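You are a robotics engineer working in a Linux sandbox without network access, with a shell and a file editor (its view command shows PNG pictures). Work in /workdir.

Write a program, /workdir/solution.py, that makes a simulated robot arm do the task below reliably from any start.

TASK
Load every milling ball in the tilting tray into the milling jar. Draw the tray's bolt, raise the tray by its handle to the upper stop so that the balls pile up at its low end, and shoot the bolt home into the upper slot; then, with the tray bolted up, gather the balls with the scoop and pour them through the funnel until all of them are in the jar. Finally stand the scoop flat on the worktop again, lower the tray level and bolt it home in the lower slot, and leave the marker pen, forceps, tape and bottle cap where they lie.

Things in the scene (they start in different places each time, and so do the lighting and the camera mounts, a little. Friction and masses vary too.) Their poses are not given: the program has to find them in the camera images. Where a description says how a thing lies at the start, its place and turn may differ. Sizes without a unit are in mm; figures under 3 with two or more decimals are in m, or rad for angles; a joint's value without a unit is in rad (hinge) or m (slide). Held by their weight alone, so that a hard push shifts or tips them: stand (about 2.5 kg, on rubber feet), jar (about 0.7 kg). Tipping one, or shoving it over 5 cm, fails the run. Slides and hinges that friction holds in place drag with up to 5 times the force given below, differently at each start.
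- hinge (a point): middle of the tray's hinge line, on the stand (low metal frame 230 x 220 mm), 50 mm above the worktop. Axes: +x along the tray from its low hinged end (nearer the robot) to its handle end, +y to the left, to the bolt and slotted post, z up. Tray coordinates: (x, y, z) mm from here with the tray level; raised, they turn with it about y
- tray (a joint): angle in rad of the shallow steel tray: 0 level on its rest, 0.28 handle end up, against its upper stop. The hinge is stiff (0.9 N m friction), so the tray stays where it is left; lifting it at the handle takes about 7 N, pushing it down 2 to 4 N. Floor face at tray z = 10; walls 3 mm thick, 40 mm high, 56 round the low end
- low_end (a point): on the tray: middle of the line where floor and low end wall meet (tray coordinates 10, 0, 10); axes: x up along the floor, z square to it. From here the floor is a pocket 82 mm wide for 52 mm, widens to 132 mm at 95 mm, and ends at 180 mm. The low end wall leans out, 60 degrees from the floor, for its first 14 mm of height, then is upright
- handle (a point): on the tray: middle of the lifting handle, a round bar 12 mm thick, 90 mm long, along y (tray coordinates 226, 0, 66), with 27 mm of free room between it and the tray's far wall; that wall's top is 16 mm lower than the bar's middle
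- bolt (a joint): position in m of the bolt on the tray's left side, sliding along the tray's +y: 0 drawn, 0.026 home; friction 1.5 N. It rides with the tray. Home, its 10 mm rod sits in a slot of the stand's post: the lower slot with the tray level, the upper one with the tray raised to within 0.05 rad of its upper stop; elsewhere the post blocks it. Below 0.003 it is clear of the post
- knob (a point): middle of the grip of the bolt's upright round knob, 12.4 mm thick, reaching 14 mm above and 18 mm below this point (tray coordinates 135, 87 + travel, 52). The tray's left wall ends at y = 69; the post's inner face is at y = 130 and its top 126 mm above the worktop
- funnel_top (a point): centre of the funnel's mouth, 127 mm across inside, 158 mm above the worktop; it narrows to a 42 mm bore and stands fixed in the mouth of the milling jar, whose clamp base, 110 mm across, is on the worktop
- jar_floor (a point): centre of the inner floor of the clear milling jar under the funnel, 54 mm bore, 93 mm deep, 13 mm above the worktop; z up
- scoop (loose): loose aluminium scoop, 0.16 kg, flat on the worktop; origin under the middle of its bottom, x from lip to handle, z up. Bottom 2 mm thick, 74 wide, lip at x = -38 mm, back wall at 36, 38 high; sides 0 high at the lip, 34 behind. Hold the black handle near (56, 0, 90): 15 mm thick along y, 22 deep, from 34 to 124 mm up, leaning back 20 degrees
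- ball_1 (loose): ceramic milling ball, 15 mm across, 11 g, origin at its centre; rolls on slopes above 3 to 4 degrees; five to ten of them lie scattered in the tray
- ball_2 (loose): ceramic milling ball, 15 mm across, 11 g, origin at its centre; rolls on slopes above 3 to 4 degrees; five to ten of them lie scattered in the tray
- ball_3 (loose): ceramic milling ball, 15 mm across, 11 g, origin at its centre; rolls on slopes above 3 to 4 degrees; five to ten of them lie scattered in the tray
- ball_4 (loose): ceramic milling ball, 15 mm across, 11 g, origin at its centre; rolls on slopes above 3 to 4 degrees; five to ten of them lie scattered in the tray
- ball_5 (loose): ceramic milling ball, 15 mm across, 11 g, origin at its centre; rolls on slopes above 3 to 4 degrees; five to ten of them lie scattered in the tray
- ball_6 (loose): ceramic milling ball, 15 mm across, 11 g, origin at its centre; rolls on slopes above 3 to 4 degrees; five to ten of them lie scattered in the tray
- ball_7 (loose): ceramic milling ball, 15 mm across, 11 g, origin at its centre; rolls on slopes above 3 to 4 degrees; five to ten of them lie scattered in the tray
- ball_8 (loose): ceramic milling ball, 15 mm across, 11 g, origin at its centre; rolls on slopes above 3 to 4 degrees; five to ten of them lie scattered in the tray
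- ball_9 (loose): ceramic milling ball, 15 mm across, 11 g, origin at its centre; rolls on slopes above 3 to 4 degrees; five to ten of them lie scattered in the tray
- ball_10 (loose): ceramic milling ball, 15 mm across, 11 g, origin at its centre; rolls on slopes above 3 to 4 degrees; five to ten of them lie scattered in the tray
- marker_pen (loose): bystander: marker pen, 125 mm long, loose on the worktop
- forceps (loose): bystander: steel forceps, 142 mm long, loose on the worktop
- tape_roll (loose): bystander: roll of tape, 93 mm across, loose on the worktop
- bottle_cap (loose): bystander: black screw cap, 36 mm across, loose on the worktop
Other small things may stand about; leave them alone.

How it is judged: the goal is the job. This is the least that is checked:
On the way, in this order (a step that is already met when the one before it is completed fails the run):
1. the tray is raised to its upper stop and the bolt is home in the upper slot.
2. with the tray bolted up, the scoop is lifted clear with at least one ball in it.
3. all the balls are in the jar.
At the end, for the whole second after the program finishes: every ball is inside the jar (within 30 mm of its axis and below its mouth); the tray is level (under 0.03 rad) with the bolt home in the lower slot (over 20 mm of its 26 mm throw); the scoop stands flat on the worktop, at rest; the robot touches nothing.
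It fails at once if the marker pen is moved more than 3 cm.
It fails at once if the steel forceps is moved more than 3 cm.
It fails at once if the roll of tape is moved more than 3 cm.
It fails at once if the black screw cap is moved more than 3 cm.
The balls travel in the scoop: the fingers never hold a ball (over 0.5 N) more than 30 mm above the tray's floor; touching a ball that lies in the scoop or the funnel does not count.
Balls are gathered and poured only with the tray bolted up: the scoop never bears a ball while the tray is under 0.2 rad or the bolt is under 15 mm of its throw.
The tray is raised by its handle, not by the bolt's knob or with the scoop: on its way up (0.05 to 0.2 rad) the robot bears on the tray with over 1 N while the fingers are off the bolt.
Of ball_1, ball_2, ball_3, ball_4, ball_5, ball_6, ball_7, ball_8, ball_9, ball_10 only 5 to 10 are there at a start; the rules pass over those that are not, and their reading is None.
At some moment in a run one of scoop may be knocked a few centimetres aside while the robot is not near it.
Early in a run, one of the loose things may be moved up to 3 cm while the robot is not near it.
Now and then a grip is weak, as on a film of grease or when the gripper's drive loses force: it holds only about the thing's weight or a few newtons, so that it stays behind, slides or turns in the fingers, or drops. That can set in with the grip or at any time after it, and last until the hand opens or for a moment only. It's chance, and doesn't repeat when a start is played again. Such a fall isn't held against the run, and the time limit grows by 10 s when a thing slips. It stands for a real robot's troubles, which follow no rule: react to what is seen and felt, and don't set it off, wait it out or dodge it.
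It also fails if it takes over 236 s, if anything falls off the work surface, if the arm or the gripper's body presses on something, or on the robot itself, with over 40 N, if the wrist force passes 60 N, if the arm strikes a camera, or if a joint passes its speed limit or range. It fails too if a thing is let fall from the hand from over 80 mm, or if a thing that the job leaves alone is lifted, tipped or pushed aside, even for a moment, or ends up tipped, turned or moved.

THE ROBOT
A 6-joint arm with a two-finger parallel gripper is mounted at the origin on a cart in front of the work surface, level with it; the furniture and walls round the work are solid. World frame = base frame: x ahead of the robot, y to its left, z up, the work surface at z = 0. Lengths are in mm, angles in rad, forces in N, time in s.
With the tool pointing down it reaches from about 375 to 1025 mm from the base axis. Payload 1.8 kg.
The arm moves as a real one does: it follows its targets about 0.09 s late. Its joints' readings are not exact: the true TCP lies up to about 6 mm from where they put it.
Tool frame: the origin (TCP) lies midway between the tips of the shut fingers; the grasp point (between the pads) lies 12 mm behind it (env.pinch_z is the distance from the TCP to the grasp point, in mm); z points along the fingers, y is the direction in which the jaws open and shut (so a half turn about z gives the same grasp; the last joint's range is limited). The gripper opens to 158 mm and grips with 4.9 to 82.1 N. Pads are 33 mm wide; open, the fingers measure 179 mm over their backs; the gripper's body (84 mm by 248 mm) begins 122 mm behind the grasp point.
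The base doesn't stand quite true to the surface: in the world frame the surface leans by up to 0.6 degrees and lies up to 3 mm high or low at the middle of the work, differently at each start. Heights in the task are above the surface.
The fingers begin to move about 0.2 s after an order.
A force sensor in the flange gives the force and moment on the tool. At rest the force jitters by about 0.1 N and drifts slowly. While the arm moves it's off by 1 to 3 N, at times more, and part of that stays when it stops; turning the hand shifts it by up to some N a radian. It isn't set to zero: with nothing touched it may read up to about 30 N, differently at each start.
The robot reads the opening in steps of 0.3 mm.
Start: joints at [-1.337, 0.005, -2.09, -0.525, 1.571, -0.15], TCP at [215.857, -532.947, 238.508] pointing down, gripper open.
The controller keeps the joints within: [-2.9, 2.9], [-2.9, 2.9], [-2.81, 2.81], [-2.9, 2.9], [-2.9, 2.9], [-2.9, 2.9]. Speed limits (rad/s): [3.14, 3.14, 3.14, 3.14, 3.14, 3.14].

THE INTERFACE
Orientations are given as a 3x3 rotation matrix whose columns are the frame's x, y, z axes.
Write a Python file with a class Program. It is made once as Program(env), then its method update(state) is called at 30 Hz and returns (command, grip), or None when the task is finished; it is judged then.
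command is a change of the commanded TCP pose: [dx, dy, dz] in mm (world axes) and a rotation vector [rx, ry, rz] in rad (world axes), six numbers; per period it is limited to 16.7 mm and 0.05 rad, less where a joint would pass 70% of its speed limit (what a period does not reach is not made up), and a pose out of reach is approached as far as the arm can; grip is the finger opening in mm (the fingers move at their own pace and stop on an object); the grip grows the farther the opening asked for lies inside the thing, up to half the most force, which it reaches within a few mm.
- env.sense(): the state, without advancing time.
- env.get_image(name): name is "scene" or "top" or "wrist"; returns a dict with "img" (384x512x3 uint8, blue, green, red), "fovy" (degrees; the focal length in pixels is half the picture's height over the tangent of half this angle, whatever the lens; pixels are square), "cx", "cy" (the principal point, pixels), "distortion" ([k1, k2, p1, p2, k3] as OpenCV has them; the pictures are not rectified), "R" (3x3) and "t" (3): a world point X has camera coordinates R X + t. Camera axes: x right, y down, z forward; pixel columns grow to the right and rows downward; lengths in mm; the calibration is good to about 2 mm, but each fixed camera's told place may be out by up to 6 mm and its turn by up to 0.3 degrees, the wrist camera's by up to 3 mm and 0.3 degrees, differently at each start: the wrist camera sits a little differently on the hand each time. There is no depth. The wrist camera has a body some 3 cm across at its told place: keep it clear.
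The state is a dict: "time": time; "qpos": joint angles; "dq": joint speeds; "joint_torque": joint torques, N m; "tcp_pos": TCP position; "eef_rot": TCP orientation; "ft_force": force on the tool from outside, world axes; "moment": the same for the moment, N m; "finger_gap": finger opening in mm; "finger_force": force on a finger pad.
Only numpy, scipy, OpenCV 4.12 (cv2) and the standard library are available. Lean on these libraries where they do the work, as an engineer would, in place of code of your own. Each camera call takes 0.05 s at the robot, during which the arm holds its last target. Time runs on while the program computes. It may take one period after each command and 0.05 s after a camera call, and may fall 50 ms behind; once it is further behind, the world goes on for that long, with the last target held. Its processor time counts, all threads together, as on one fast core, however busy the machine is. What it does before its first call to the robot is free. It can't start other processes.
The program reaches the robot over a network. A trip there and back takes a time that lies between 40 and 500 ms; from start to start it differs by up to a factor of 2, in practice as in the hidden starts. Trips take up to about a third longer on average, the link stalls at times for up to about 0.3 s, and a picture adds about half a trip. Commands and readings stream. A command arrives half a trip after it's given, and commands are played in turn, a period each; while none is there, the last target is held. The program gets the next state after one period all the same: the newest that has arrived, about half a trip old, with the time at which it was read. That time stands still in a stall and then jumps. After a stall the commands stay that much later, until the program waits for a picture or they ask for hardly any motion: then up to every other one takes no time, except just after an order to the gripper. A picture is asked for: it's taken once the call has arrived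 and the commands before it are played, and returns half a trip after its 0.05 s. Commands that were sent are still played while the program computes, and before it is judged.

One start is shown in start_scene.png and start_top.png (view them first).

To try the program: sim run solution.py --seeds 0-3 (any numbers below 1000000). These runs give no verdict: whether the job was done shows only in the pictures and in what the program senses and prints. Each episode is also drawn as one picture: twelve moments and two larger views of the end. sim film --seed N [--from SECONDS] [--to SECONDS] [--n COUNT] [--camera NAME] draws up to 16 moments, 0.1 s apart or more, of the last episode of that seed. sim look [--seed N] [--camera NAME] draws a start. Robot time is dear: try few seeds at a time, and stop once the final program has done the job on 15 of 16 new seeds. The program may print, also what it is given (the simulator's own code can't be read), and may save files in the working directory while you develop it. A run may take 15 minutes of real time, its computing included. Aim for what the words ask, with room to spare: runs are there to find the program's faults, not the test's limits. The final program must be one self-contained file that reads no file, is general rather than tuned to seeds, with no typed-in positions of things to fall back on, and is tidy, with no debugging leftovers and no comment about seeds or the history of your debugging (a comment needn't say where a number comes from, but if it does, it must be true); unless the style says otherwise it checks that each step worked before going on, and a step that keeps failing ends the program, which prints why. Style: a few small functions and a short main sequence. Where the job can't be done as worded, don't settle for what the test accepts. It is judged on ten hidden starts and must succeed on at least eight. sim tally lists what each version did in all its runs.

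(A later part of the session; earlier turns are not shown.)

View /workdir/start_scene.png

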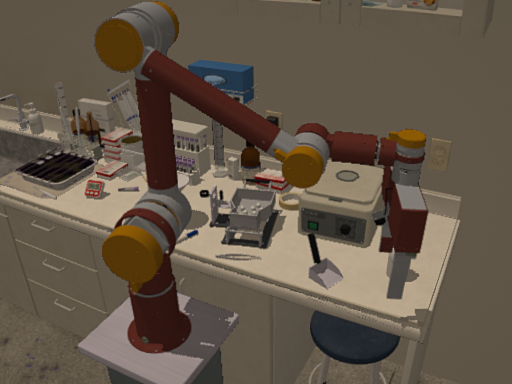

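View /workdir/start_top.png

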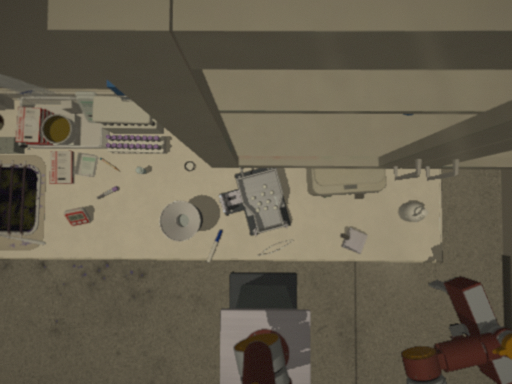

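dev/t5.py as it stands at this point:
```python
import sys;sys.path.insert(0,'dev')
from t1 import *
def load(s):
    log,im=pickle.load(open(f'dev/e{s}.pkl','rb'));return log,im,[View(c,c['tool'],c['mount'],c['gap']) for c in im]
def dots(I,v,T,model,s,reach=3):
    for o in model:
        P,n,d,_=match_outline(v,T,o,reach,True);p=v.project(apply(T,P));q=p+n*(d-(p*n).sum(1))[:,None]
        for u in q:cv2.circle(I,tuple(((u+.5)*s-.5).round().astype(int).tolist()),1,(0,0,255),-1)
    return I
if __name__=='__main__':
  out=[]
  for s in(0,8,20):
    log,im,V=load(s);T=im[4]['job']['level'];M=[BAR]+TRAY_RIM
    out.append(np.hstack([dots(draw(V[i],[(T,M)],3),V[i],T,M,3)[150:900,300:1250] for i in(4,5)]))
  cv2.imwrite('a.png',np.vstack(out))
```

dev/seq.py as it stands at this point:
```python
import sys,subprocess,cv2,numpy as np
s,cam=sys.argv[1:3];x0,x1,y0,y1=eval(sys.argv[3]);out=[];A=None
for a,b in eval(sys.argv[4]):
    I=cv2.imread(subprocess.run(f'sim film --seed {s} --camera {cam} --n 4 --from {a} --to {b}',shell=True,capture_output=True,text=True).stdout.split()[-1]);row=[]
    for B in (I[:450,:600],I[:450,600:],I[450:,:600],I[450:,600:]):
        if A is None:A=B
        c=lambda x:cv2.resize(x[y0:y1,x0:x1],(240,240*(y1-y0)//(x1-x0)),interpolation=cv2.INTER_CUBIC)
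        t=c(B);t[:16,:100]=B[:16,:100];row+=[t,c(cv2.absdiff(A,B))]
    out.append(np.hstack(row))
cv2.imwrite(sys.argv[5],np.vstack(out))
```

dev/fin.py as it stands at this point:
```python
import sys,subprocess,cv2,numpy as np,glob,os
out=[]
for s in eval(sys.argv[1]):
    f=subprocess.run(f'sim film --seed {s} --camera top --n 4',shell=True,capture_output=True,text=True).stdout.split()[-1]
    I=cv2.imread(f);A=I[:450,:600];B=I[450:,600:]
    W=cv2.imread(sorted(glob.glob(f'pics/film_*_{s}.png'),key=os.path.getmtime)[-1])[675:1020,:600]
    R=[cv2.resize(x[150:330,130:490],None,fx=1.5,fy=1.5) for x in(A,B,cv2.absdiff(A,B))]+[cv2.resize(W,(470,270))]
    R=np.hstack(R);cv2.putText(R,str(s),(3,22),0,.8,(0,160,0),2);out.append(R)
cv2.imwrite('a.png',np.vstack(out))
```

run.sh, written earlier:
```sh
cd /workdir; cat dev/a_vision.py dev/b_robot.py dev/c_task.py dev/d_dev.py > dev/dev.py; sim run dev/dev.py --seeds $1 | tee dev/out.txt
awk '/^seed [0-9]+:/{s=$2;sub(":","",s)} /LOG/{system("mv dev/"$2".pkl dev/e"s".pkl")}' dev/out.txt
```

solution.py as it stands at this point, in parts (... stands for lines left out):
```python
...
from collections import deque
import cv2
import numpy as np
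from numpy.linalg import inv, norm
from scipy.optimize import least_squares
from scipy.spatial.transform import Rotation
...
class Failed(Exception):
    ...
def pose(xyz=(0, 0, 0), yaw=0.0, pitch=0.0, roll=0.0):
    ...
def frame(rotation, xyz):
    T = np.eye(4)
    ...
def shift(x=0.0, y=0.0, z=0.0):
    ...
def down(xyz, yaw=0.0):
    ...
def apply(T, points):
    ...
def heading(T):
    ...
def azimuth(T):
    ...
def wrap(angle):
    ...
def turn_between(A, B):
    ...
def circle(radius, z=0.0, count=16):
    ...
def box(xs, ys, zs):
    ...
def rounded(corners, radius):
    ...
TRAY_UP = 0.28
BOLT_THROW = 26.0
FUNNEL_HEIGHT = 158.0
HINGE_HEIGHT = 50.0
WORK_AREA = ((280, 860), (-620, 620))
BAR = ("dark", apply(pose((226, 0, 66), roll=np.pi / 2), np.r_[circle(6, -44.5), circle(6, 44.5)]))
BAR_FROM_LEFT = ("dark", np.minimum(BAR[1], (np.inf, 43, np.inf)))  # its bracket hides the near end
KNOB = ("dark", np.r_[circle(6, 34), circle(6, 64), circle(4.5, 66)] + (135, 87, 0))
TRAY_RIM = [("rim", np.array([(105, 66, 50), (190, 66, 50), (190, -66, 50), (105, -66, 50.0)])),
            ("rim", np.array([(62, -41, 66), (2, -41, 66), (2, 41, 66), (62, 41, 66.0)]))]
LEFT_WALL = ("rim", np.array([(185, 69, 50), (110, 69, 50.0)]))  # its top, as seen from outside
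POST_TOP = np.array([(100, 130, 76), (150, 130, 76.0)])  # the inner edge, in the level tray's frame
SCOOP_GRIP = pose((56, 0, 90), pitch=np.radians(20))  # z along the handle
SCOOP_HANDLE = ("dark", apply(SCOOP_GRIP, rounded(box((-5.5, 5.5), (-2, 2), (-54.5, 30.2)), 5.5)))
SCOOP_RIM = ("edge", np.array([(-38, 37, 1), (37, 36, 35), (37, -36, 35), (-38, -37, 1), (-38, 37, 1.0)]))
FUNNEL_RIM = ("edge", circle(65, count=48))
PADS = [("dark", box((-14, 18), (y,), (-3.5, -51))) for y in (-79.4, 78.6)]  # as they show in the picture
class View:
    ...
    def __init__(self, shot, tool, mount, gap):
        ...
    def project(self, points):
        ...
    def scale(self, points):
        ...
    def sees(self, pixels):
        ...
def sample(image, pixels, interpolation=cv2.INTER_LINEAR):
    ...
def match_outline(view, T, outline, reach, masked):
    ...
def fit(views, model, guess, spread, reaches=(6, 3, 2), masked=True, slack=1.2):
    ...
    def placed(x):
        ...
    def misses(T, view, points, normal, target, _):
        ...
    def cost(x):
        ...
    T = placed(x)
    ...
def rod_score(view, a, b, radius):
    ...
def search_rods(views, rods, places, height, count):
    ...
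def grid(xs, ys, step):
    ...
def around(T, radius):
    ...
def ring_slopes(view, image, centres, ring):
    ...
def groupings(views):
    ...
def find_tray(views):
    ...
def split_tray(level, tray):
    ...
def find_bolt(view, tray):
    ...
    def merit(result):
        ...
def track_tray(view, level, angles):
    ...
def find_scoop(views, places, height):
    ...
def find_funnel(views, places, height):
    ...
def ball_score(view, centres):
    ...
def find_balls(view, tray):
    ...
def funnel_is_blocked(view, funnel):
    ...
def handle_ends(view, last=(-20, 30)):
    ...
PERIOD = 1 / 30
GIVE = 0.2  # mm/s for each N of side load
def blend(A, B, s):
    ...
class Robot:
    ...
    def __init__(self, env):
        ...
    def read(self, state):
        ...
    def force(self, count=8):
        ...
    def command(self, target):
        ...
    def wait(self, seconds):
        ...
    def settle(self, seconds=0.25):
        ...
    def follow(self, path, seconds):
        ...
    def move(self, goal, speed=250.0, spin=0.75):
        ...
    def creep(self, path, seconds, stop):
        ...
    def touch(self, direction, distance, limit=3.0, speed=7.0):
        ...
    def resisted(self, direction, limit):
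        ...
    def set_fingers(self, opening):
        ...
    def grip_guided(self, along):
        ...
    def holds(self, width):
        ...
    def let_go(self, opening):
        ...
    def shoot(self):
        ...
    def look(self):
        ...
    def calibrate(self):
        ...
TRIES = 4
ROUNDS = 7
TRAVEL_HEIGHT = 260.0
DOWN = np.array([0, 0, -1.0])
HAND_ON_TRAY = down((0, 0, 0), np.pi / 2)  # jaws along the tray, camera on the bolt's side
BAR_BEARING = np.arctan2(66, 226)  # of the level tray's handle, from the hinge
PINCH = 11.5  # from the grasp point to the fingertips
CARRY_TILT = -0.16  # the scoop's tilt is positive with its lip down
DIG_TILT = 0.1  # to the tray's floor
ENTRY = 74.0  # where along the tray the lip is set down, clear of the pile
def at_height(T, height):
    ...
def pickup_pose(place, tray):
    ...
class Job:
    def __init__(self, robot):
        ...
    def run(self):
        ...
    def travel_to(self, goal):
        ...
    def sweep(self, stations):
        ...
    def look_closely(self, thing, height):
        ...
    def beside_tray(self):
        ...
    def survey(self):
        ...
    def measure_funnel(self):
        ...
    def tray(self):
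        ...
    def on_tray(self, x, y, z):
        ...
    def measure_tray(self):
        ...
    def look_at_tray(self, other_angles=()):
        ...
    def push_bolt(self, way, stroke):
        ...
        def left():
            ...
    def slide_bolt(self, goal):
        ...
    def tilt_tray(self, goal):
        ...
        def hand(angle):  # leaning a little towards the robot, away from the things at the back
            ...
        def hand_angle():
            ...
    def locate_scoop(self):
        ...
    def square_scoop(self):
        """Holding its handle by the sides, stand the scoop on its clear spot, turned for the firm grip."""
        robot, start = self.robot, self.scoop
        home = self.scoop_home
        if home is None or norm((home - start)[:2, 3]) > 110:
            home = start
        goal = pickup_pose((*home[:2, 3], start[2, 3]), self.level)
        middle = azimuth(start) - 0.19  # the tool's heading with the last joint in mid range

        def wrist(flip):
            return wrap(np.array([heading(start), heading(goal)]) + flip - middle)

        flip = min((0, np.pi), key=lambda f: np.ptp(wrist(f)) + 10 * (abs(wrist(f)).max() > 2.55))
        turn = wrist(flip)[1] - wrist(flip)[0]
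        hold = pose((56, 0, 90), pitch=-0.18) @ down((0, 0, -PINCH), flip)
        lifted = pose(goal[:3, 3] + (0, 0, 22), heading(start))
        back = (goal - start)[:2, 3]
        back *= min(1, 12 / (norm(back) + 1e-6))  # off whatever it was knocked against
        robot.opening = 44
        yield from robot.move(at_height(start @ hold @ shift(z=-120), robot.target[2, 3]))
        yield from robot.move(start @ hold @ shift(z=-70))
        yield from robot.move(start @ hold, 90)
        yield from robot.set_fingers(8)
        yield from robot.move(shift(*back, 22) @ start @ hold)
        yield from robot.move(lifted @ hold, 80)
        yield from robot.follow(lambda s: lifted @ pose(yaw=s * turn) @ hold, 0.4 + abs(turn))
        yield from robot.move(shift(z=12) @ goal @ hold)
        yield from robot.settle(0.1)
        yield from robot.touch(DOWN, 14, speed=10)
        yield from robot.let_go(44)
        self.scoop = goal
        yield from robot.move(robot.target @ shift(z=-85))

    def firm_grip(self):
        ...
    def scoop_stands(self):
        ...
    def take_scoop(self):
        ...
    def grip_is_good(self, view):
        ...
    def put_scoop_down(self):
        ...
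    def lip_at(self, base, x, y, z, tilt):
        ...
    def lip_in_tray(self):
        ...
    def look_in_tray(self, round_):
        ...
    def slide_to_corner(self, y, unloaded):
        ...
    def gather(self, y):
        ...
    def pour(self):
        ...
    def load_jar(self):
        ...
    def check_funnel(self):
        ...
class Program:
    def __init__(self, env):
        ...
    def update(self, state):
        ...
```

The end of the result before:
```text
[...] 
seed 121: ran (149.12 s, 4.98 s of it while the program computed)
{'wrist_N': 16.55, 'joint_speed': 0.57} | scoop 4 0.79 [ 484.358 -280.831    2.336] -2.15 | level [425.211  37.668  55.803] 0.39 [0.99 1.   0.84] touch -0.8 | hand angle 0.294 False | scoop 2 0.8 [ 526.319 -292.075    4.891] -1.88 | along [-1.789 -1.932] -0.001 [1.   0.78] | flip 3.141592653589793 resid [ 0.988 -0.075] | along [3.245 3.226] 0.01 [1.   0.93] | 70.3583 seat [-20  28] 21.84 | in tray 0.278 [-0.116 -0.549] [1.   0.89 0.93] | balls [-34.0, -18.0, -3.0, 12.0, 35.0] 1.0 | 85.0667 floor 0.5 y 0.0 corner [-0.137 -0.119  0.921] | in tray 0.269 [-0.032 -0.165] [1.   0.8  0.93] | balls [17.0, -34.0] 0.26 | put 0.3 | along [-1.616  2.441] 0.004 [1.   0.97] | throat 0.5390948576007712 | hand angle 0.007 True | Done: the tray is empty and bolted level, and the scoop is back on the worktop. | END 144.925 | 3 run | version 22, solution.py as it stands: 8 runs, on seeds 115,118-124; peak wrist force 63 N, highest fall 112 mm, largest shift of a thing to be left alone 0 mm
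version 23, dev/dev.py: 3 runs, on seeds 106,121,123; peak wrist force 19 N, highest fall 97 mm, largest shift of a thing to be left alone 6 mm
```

```bash
cd /workdir; python3 - <<'E'
import sys;sys.path.insert(0,'dev')
from t5 import *
log,im,V=load(106);i=[i for i,c in enumerate(im) if abs(c['gap']-26)<1.5][0];t0=im[i]['time'];S=im[i]['job']['scoop'];print(t0)
for st,tp,tr in log:
    if t0-.1<st['time']<t0+1.7 and round(st['time']*30)%3==0:print('%.2f %.1f'%(st['time'],st['finger_gap']),np.round(apply(inv(S),st['tcp_pos']),1),np.round(apply(inv(S),tp),1),np.round(st['ft_force'],1))
import subprocess
subprocess.run(f"python3 dev/seq.py 106 top 200,260,255,310 '[(0,52),({t0:.1f},{t0+.3:.1f}),({t0+.4:.1f},{t0+.7:.1f}),({t0+.8:.1f},{t0+1.1:.1f}),({t0+1.2:.1f},{t0+1.5:.1f})]' b.png",shell=True)
E
```

View /workdir/b.png

```text
60.8583
60.89 26.0 [58.1  0.2 78.8] [58.1  0.  78.7] [-0.1 -8.7  2.6]
61.21 25.5 [58.2  0.2 78.7] [58.1  0.  78.7] [ 0.2 -8.9  2.1]
61.39 14.8 [58.4  0.1 78.7] [58.1  0.  78.7] [-0.6 -8.8  2.2]
61.51 14.8 [58.4  0.1 78.7] [56.3  0.2 81.9] [-1.  -8.9  3. ]
61.61 14.8 [58.4  0.1 78.7] [51.1  0.9 91.5] [-0.5 -9.   3.1]
61.81 14.8 [59.6 -2.8 80.1] [ 45.6   1.6 100.7] [ -0.8 -10.3  -1.9]
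61.91 14.8 [54.4 -1.7 89.7] [ 39.2   2.4 100.7] [-1.2 -8.2  0.6]
62.10 14.8 [48.2  1.  98.4] [ 20.9   4.7 100.7] [-0.3 -9.6 -1. ]
62.19 14.8 [ 39.    2.  100.5] [ 20.3   4.5 100.7] [-1.2 -9.5  0.3]
62.30 14.8 [ 25.    5.6 102.3] [ 20.3   3.3 100.7] [ 0.6 -8.1  0.6]
62.41 14.8 [ 20.5   4.9 101.2] [ 20.2   1.7 100.7] [-0.1 -7.9 -0.6]
62.49 14.8 [ 20.8   3.4 100.3] [ 20.2   1.2 100.7] [-0.4 -9.5  0.6]
```

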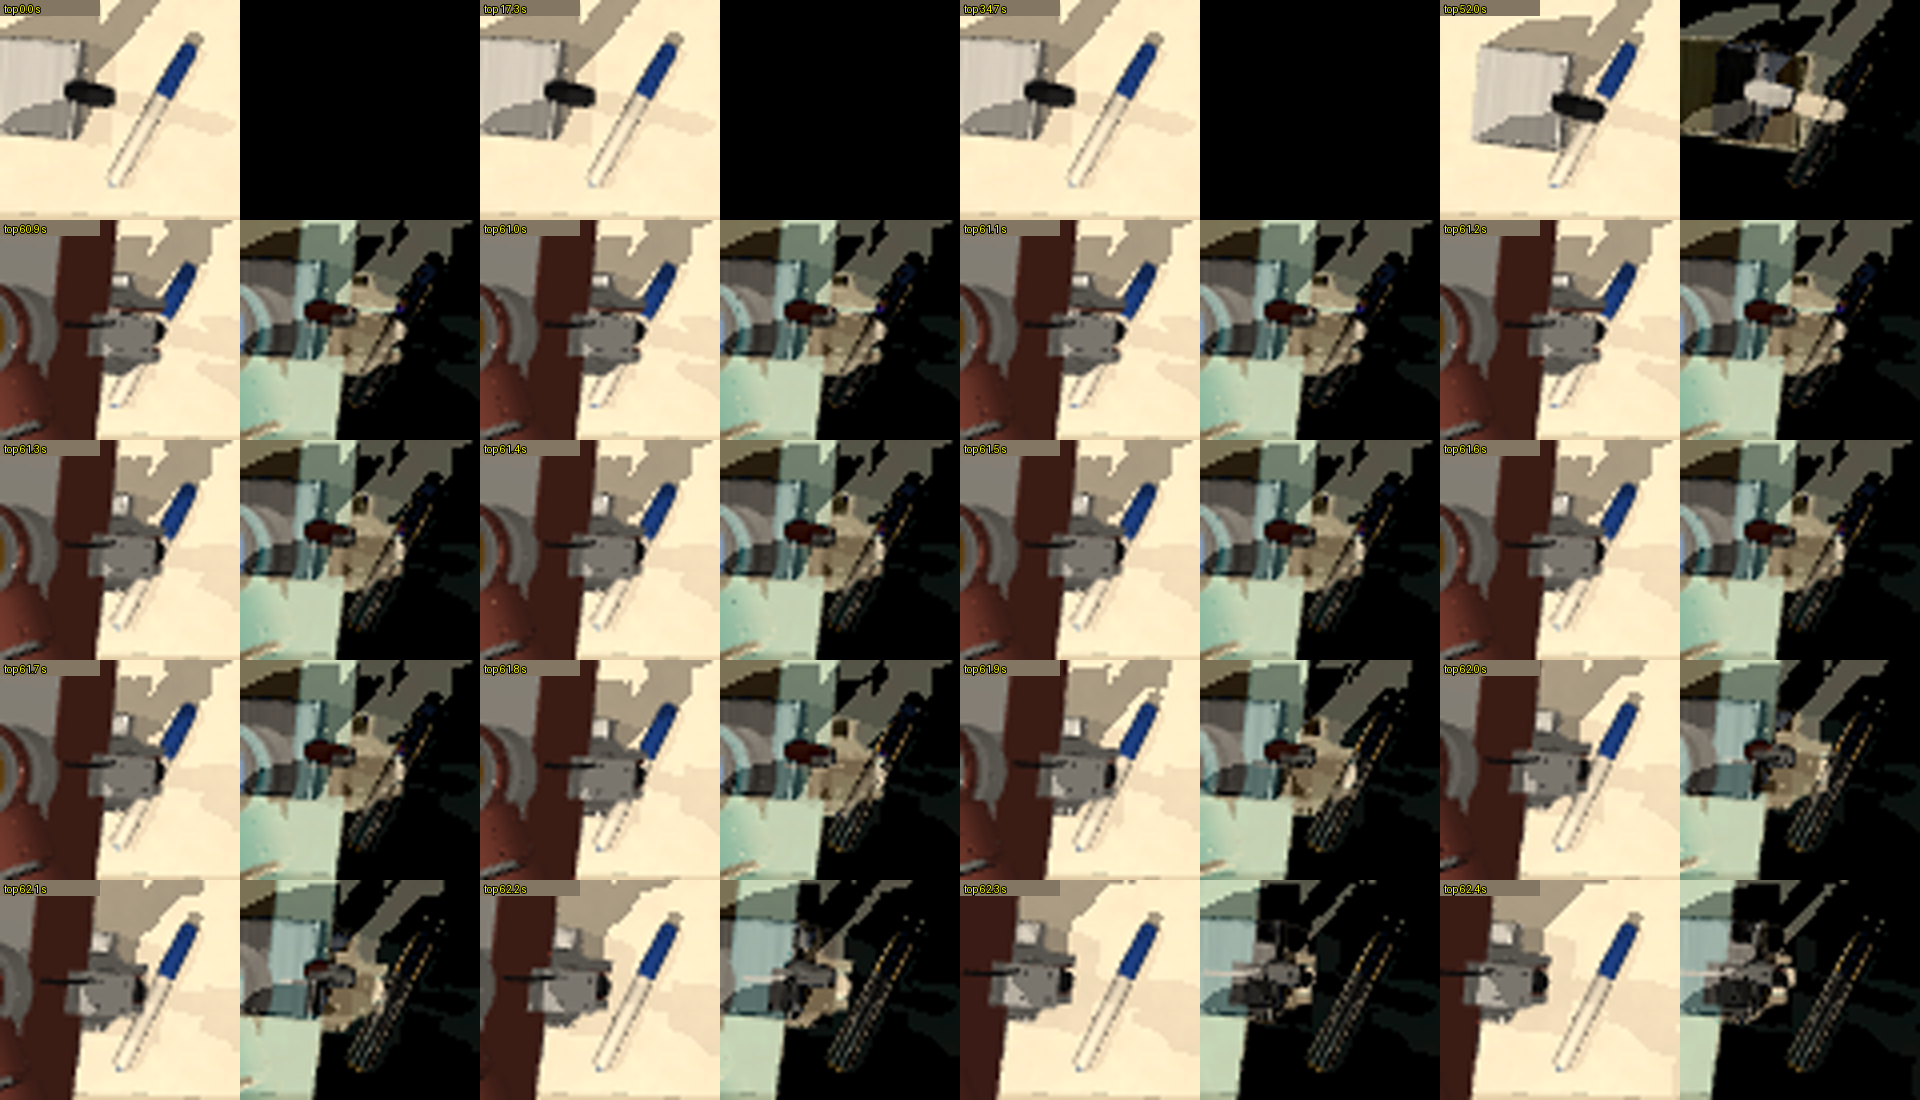

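```bash
cd /workdir; python3 - <<'E'
p='dev/c_task.py';s=open(p).read()
s=s.replace("        yield from robot.move(shift(*back, 22) @ start @ hold)\n","        yield from robot.follow(lambda s: shift(*back * s, 4 * s + 18 * s ** 3) @ start @ hold, 2.0)\n")
open(p,'w').write(s)
E
cat dev/a_vision.py dev/b_robot.py dev/c_task.py | grep -v '#D' > solution.py; python3 -m pyflakes solution.py; awk 'length>116' solution.py; sed -n '/def square_scoop/,/def firm_grip/p' solution.py; sim run solution.py --seeds 106,125-127 | grep -v -e drawn -e printed; python3 dev/fin.py 106,125,126,127; sim tally | tail -1
```

View /workdir/a.png

```text
    def square_scoop(self):
        """Holding its handle by the sides, stand the scoop on its clear spot, turned for the firm grip."""
        robot, start = self.robot, self.scoop
        home = self.scoop_home
        if home is None or norm((home - start)[:2, 3]) > 110:
            home = start
        goal = pickup_pose((*home[:2, 3], start[2, 3]), self.level)
        middle = azimuth(start) - 0.19  # the tool's heading with the last joint in mid range

        def wrist(flip):
            return wrap(np.array([heading(start), heading(goal)]) + flip - middle)

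        flip = min((0, np.pi), key=lambda f: np.ptp(wrist(f)) + 10 * (abs(wrist(f)).max() > 2.55))
        turn = wrist(flip)[1] - wrist(flip)[0]
        hold = pose((56, 0, 90), pitch=-0.18) @ down((0, 0, -PINCH), flip)
        robot.opening = 44
        yield from robot.move(at_height(start @ hold @ shift(z=-120), robot.target[2, 3]))
        # Centred by one more look, the fingers can be kept narrow: the scoop may stand against something tall.
        if (yield from self.scoop_stands(hold @ shift(z=-100))):
            start = self.scoop
            yield from robot.set_fingers(26)
        lifted = pose(goal[:3, 3] + (0, 0, 22), heading(start))
        back = (goal - start)[:2, 3]
        back *= min(1, 12 / (norm(back) + 1e-6))  # off whatever it was knocked against
        yield from robot.move(start @ hold @ shift(z=-70))
        yield from robot.move(start @ hold, 60)
        yield from robot.set_fingers(8)
        yield from robot.follow(lambda s: shift(*back * s, 4 * s + 18 * s ** 3) @ start @ hold, 2.0)
        yield from robot.move(lifted @ hold, 80)
        yield from robot.follow(lambda s: lifted @ pose(yaw=s * turn) @ hold, 0.4 + abs(turn))
        yield from robot.move(shift(z=12) @ goal @ hold)
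        yield from robot.settle(0.1)
        yield from robot.touch(DOWN, 14, speed=10)
        yield from robot.let_go(44)
        self.scoop = goal
        yield from robot.move(robot.target @ shift(z=-85))

    def firm_grip(self):
seed 106: ran (151.82 s, 6.17 s of it while the program computed)
  peaks (forces smoothed over 0.04 s; joint_speed as a share of its limit): {'wrist_N': 19.05, 'joint_speed': 0.6}
    Done: the tray is empty and bolted level, and the scoop is back on the worktop.
seed 125: ran (148.0 s, 6.34 s of it while the program computed)
  peaks (forces smoothed over 0.04 s; joint_speed as a share of its limit): {'wrist_N': 15.75, 'joint_speed': 0.52}
    Done: the tray is empty and bolted level, and the scoop is back on the worktop.
seed 126: ran (144.67 s, 4.29 s of it while the program computed)
  peaks (forces smoothed over 0.04 s; joint_speed as a share of its limit): {'wrist_N': 14.52, 'joint_speed': 0.63}
    Done: the tray is empty and bolted level, and the scoop is back on the worktop.
seed 127: ran (141.6 s, 6.66 s of it while the program computed)
  peaks (forces smoothed over 0.04 s; joint_speed as a share of its limit): {'wrist_N': 16.28, 'joint_speed': 0.61}
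    Done: the tray is empty and bolted level, and the scoop is back on the worktop.
4 run
version 24, solution.py as it stands: 4 runs, on seeds 106,125-127; peak wrist force 19 N, highest fall 106 mm, largest shift of a thing to be left alone 3 mm
```

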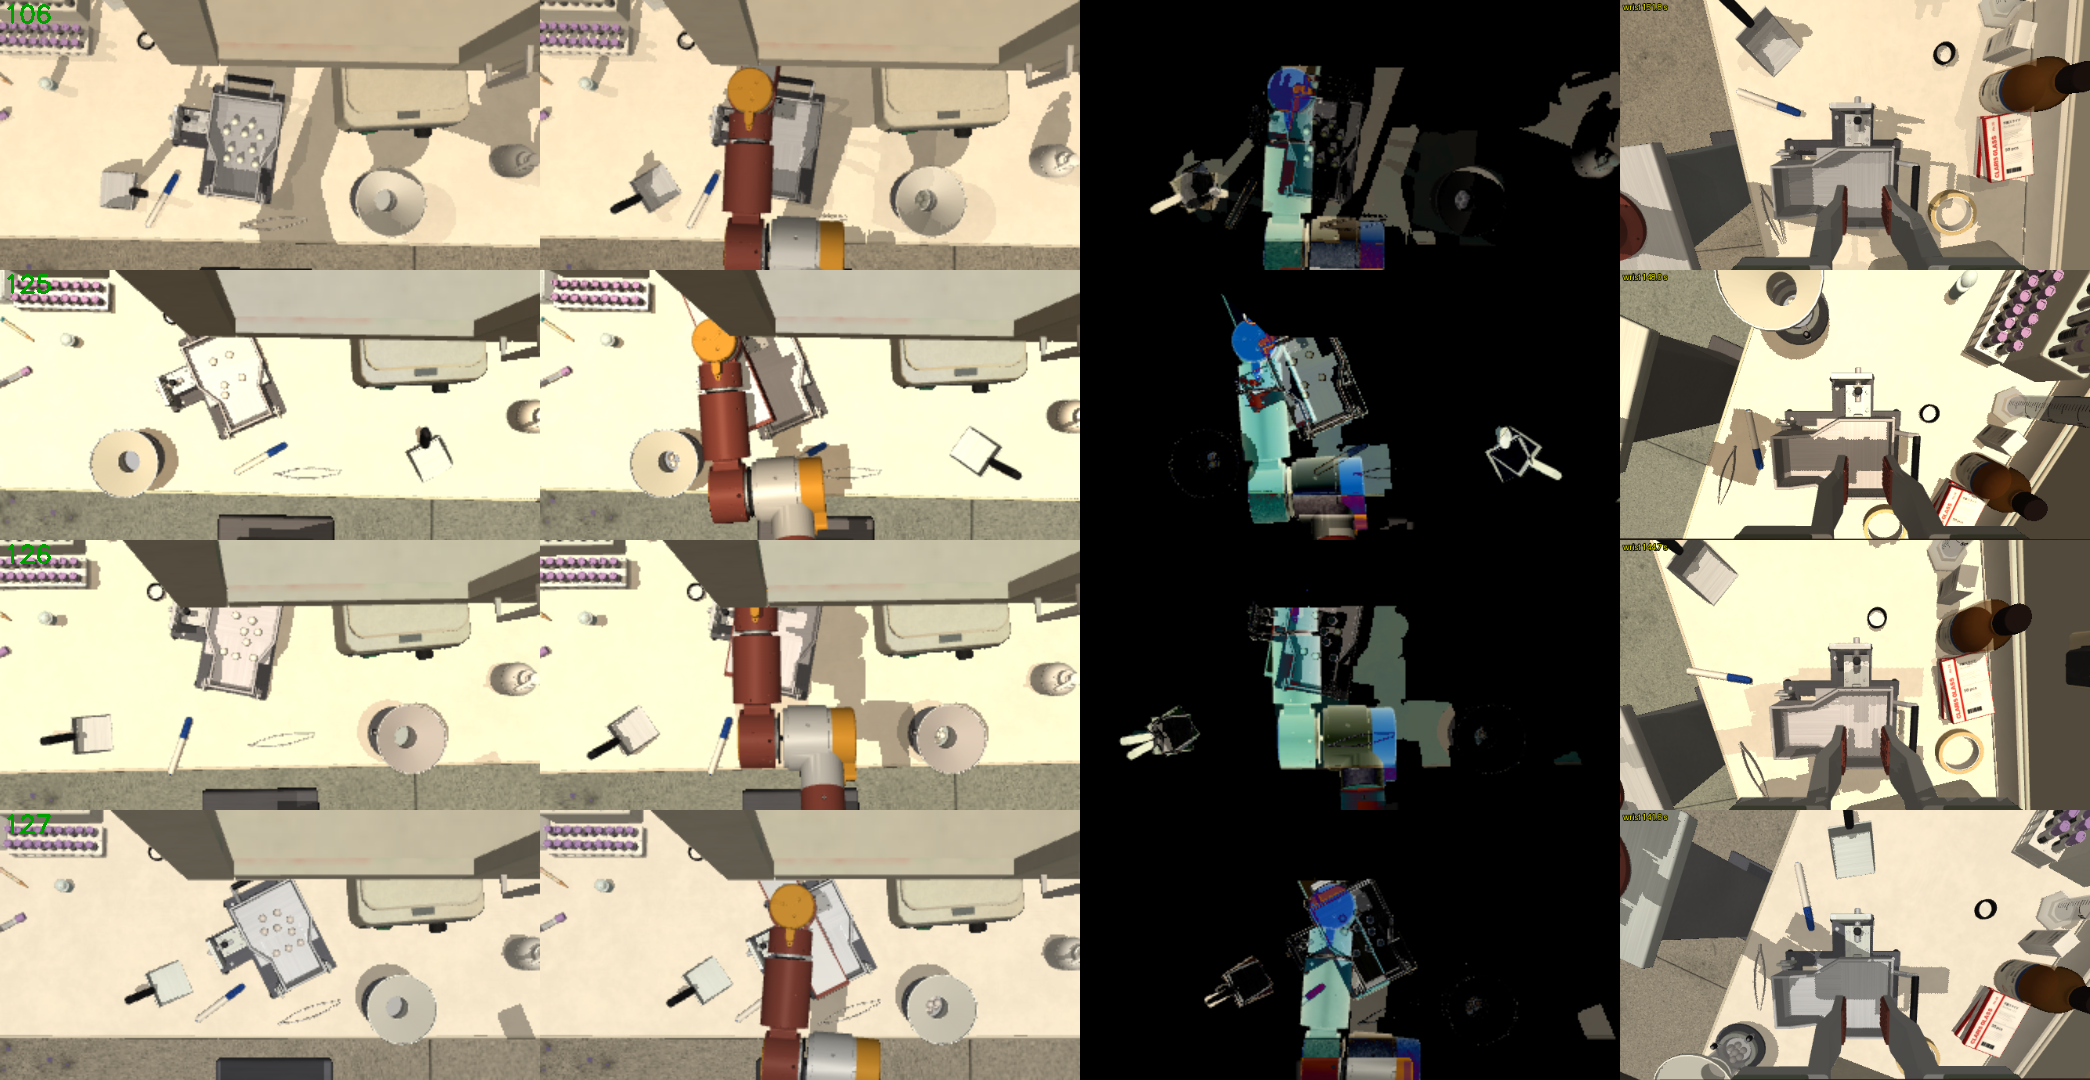

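```bash
cd /workdir; sim run solution.py --seeds 128-132 | grep -v -e drawn -e printed; python3 dev/fin.py 128,129,130,131,132; sim tally | tail -1
```

View /workdir/a.png

```text
seed 128: ran (18.21 s, 5.09 s of it while the program computed)
  peaks (forces smoothed over 0.04 s; joint_speed as a share of its limit): {'wrist_N': 11.03, 'joint_speed': 0.44}
    Stopped: the tray is not to be seen.
seed 129: ran (167.83 s, 4.08 s of it while the program computed)
  peaks (forces smoothed over 0.04 s; joint_speed as a share of its limit): {'wrist_N': 15.85, 'joint_speed': 0.55}
    Done: the tray is empty and bolted level, and the scoop is back on the worktop.
seed 130: ran (144.53 s, 6.11 s of it while the program computed)
  peaks (forces smoothed over 0.04 s; joint_speed as a share of its limit): {'wrist_N': 15.44, 'joint_speed': 0.65}
    Done: the tray is empty and bolted level, and the scoop is back on the worktop.
seed 131: ran (147.14 s, 5.54 s of it while the program computed)
  peaks (forces smoothed over 0.04 s; joint_speed as a share of its limit): {'wrist_N': 18.08, 'joint_speed': 0.66}
    Done: the tray is empty and bolted level, and the scoop is back on the worktop.
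seed 132: ran (53.03 s, 3.29 s of it while the program computed)
  peaks (forces smoothed over 0.04 s; joint_speed as a share of its limit): {'wrist_N': 16.98, 'joint_speed': 0.43}
    Stopped: the tray stays at 0.25 rad instead of 0.28 rad.
5 run
version 24, solution.py as it stands: 9 runs, on seeds 106,125-132; peak wrist force 19 N, highest fall 109 mm, largest shift of a thing to be left alone 12 mm
```

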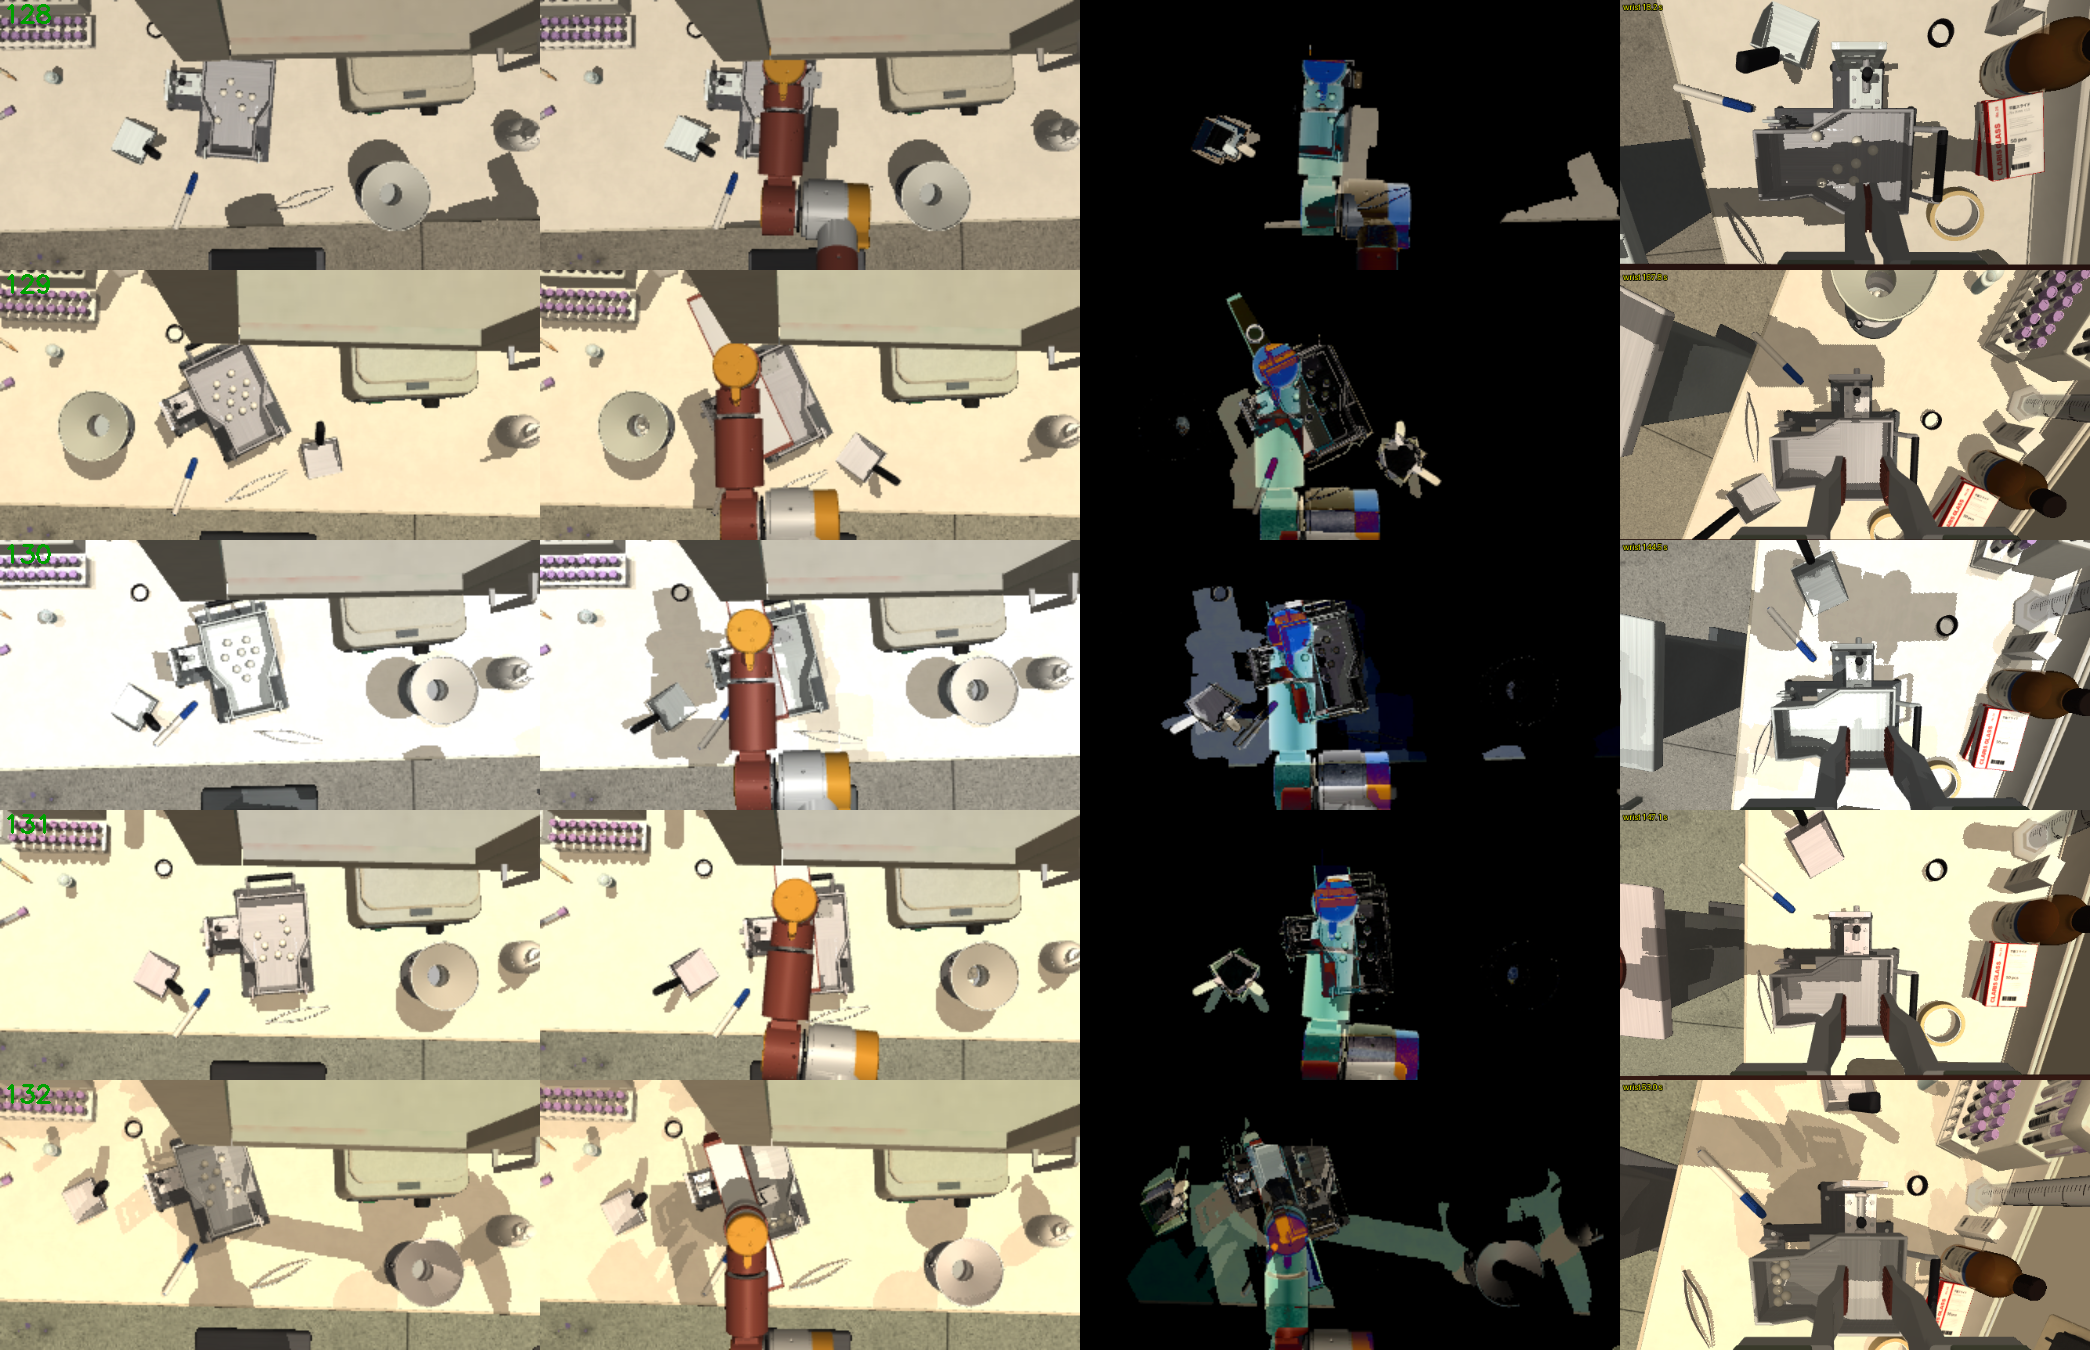

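```bash
cd /workdir; python3 dev/seq.py 130 top 195,275,235,300 '[(0,15),(25,52),(57,63),(64,70),(71,77)]' b.png; sh dev/run.sh 128,132 >/dev/null; cut -c1-130 dev/out.txt | head -70; python3 - <<'E'
import sys;sys.path.insert(0,'dev')
from t5 import *
log,im,V=load(128);M=[BAR]+TRAY_RIM
T,m=fit(V[5:7],M,im[5]['job']['level'],(5, 5, 3, 0.03, 0.003, 0.003),slack=2);print(T[:3,3],m)
A=np.hstack([dots(draw(V[i],[(T,M)],3),V[i],T,M,3)[100:900,350:1250] for i in(5,6)])
log,im,V=load(132);ids=[i for i,c in enumerate(im) if abs(c['gap']-34)<2];row=[]
for i in (ids[0],ids[2],ids[3]):
    j=im[i]['job'];L=j['level'];T=L@pose(pitch=-float(j['angle']))
    row.append(draw(V[i],[(T,[BAR_FROM_LEFT,LEFT_WALL]),(L,[('e',POST_TOP)])],3)[200:850,600:1200])
cv2.imwrite('a.png',np.vstack([A,np.hstack(row)]))
E
```

View /workdir/a.png

View /workdir/b.png

```text
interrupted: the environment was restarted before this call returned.
```

```text
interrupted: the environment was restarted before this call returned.
```

```text
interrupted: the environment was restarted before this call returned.
```

Call bash:
```json
{"restart": true}
```

```bash
cd /workdir; pgrep -af 'sim run' | head -3; cp solution.py dev/v24.py; cat dev/a_vision.py dev/b_robot.py dev/c_task.py | grep -v '#D' | cmp - solution.py && echo same; ls -lt dev/*.pkl dev/out.txt b.png | head -6; cut -c1-130 dev/out.txt | head -60; timeout 30 sim tally | tail -17 | cut -c1-175
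```

```text
same
-rw-r--r-- 1 agent agent  2132891 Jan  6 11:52 b.png
-rw-r--r-- 1 agent agent     5021 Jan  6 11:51 dev/out.txt
-rw-r--r-- 1 agent agent 21245008 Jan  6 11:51 dev/e106.pkl
-rw-r--r-- 1 agent agent 21205183 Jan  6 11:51 dev/e121.pkl
-rw-r--r-- 1 agent agent 21003941 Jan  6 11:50 dev/e123.pkl
-rw-r--r-- 1 agent agent  8867889 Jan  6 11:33 dev/e115.pkl
seed 123: ran (138.42 s, 5.22 s of it while the program computed)
  peaks (forces smoothed over 0.04 s; joint_speed as a share of its limit): {'wrist_N': 14.82, 'joint_speed': 0.61}
  printed:
    LOG r150345
    tray [0.94 0.97 0.7 ]
    funnel 4 [526.839 466.822 164.209] 0.89 1.51
    scoop 4 0.86 [456.674 -86.533   4.876] -1.83
    level [416.449 124.104  58.124] -0.26 [1.   0.99 0.88] touch -1.2
    track 0.002 [-0.097 -0.412] travel 21.6 [1.   1.   0.89 1.  ]
    track 0.008 [-0.104  0.481] travel -0.6 [1. 1. 1. 1.]
    hand angle 0.287 False
    track 0.29 [-0.212  0.375] travel -0.6 [1.   1.   1.   0.91]
    track 0.292 [-0.164  0.833] travel 25.1 [0.95 0.98 0.89 0.96]
    funnel 2 [526.264 465.094 164.315] 0.93 2.0
    scoop 2 0.95 [ 519.255 -125.144    6.539] -1.47
    along [ 1.317 -1.401] 0.004 [1.   0.94]
    flip 0 resid [ 0.564 -0.435]
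    along [2.528 3.735] -0.02 [1.  0.9]
    66.8417 seat [-20  29] 21.84
    in tray 0.278 [ 0.245 -0.745] [1.   0.88 0.94]
    balls [10.0, 33.0, -32.0, -5.0] 1.0
    80.2167 floor 0.7 y 0.0 corner [-0.224 -0.208  1.33 ]
    in tray 0.269 [ 0.074 -0.336] [1.   0.79 0.94]
    balls [-3.0] 0.13
    put 0.1
    along [-2.376  2.764] -0.018 [1.   0.93]
    throat 0.5484450222516245
    track 0.278 [-0.213  0.475] travel 25.3 [1.   1.   0.94 1.  ]
    track 0.277 [-0.113  0.507] travel -0.9 [1.   1.   0.86 0.91]
    hand angle 0.009 True
    track 0.007 [ 0.196 -1.141] travel -0.6 [1. 1. 1. 1.]
    track 0.006 [-0.021  0.387] travel 25.1 [1.   1.   0.89 1.  ]
    Done: the tray is empty and bolted level, and the scoop is back on the worktop.
    END 134.75
seed 106: ran (152.93 s, 5.59 s of it while the program computed)
  peaks (forces smoothed over 0.04 s; joint_speed as a share of its limit): {'wrist_N': 18.72, 'joint_speed': 0.6}
  printed:
    LOG r8355
    tray [0.94 0.78 0.45]
    funnel 4 [ 423.37  -237.525  154.636] 0.91 2.63
    scoop 4 0.78 [427.939 302.083   2.027] -1.6
    level [424.893  57.578  54.816] -0.12 [0.99 1.   0.94] touch -0.1
    track 0.006 [-0.235  0.285] travel 25.3 [1. 1. 1. 1.]
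    track 0.008 [-0.063  0.149] travel 0.0 [1.   0.98 1.   1.  ]
    hand angle 0.289 True
    track 0.283 [-1.313  0.355] travel -0.4 [1. 1. 1. 1.]
    track 0.278 [-0.217  0.271] travel 25.3 [1.   0.98 1.   1.  ]
    funnel 2 [ 423.012 -237.415  155.15 ] 0.9 2.0
    scoop 2 0.85 [421.06  265.383   4.509] -1.64
    along [ 0.62  -0.452] 0.0 [1.   0.81]
    flip 3.141592653589793 resid [1.497 0.435]
    along [ 2.107 -2.238] 0.0 [0.95 0.88]
    74.7167 seat [-22  29] 21.84
    in tray 0.254 [ 0.342 -1.504] [0.99 0.89 0.9 ]
    balls [-35.0, -15.0] 0.98
    89.2083 floor 0.1 y 0.0 corner [-0.387 -0.386 -0.036]
    in tray 0.251 [ 0.267 -0.388] [0.99 0.82 0.87]
    balls [-32.0, -2.0] 0.19
    put 0.4
    along [-1.795 -2.597] 0.01 [0.9  0.82]
versions 1-12: 48 runs
version 13, solution.py: 4 runs, on seeds 104-107; peak wrist force 20 N, highest fall 118 mm, largest shift of a thing to be left alone 9 mm
version 14, dev/dev.py: 1 runs, on seeds 104; peak wrist force 15 N, highest fall 104 mm, largest shift of a thing to be left alone 0 mm
version 15, solution.py: 4 runs, on seeds 104,106,108-109; peak wrist force 20 N, highest fall 110 mm, largest shift of a thing to be left alone 6 mm
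version 16, dev/dev.py: 1 runs, on seeds 109; peak wrist force 15 N, highest fall 60 mm, largest shift of a thing to be left alone 0 mm
version 17, solution.py: 4 runs, on seeds 110-113; peak wrist force 27 N, highest fall 102 mm, largest shift of a thing to be left alone 3 mm
version 18, dev/dev.py: 2 runs, on seeds 111-112; peak wrist force 16 N, highest fall 96 mm, largest shift of a thing to be left alone 3 mm
version 19, dev/dev.py: 2 runs, on seeds 111-112; peak wrist force 20 N, highest fall 98 mm, largest shift of a thing to be left alone 0 mm
version 20, dev/dev.py: 4 runs, on seeds 110-112,115; peak wrist force 16 N, highest fall 108 mm, largest shift of a thing to be left alone 1 mm
version 21, solution.py: 4 runs, on seeds 114-117; peak wrist force 17 N, highest fall 96 mm, largest shift of a thing to be left alone 0 mm
version 22, solution.py: 8 runs, on seeds 115,118-124; peak wrist force 63 N, highest fall 112 mm, largest shift of a thing to be left alone 0 mm
version 23, dev/dev.py: 3 runs, on seeds 106,121,123; peak wrist force 19 N, highest fall 97 mm, largest shift of a thing to be left alone 6 mm
version 24, solution.py as it stands: 9 runs, on seeds 106,125-132; peak wrist force 19 N, highest fall 109 mm, largest shift of a thing to be left alone 12 mm
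```

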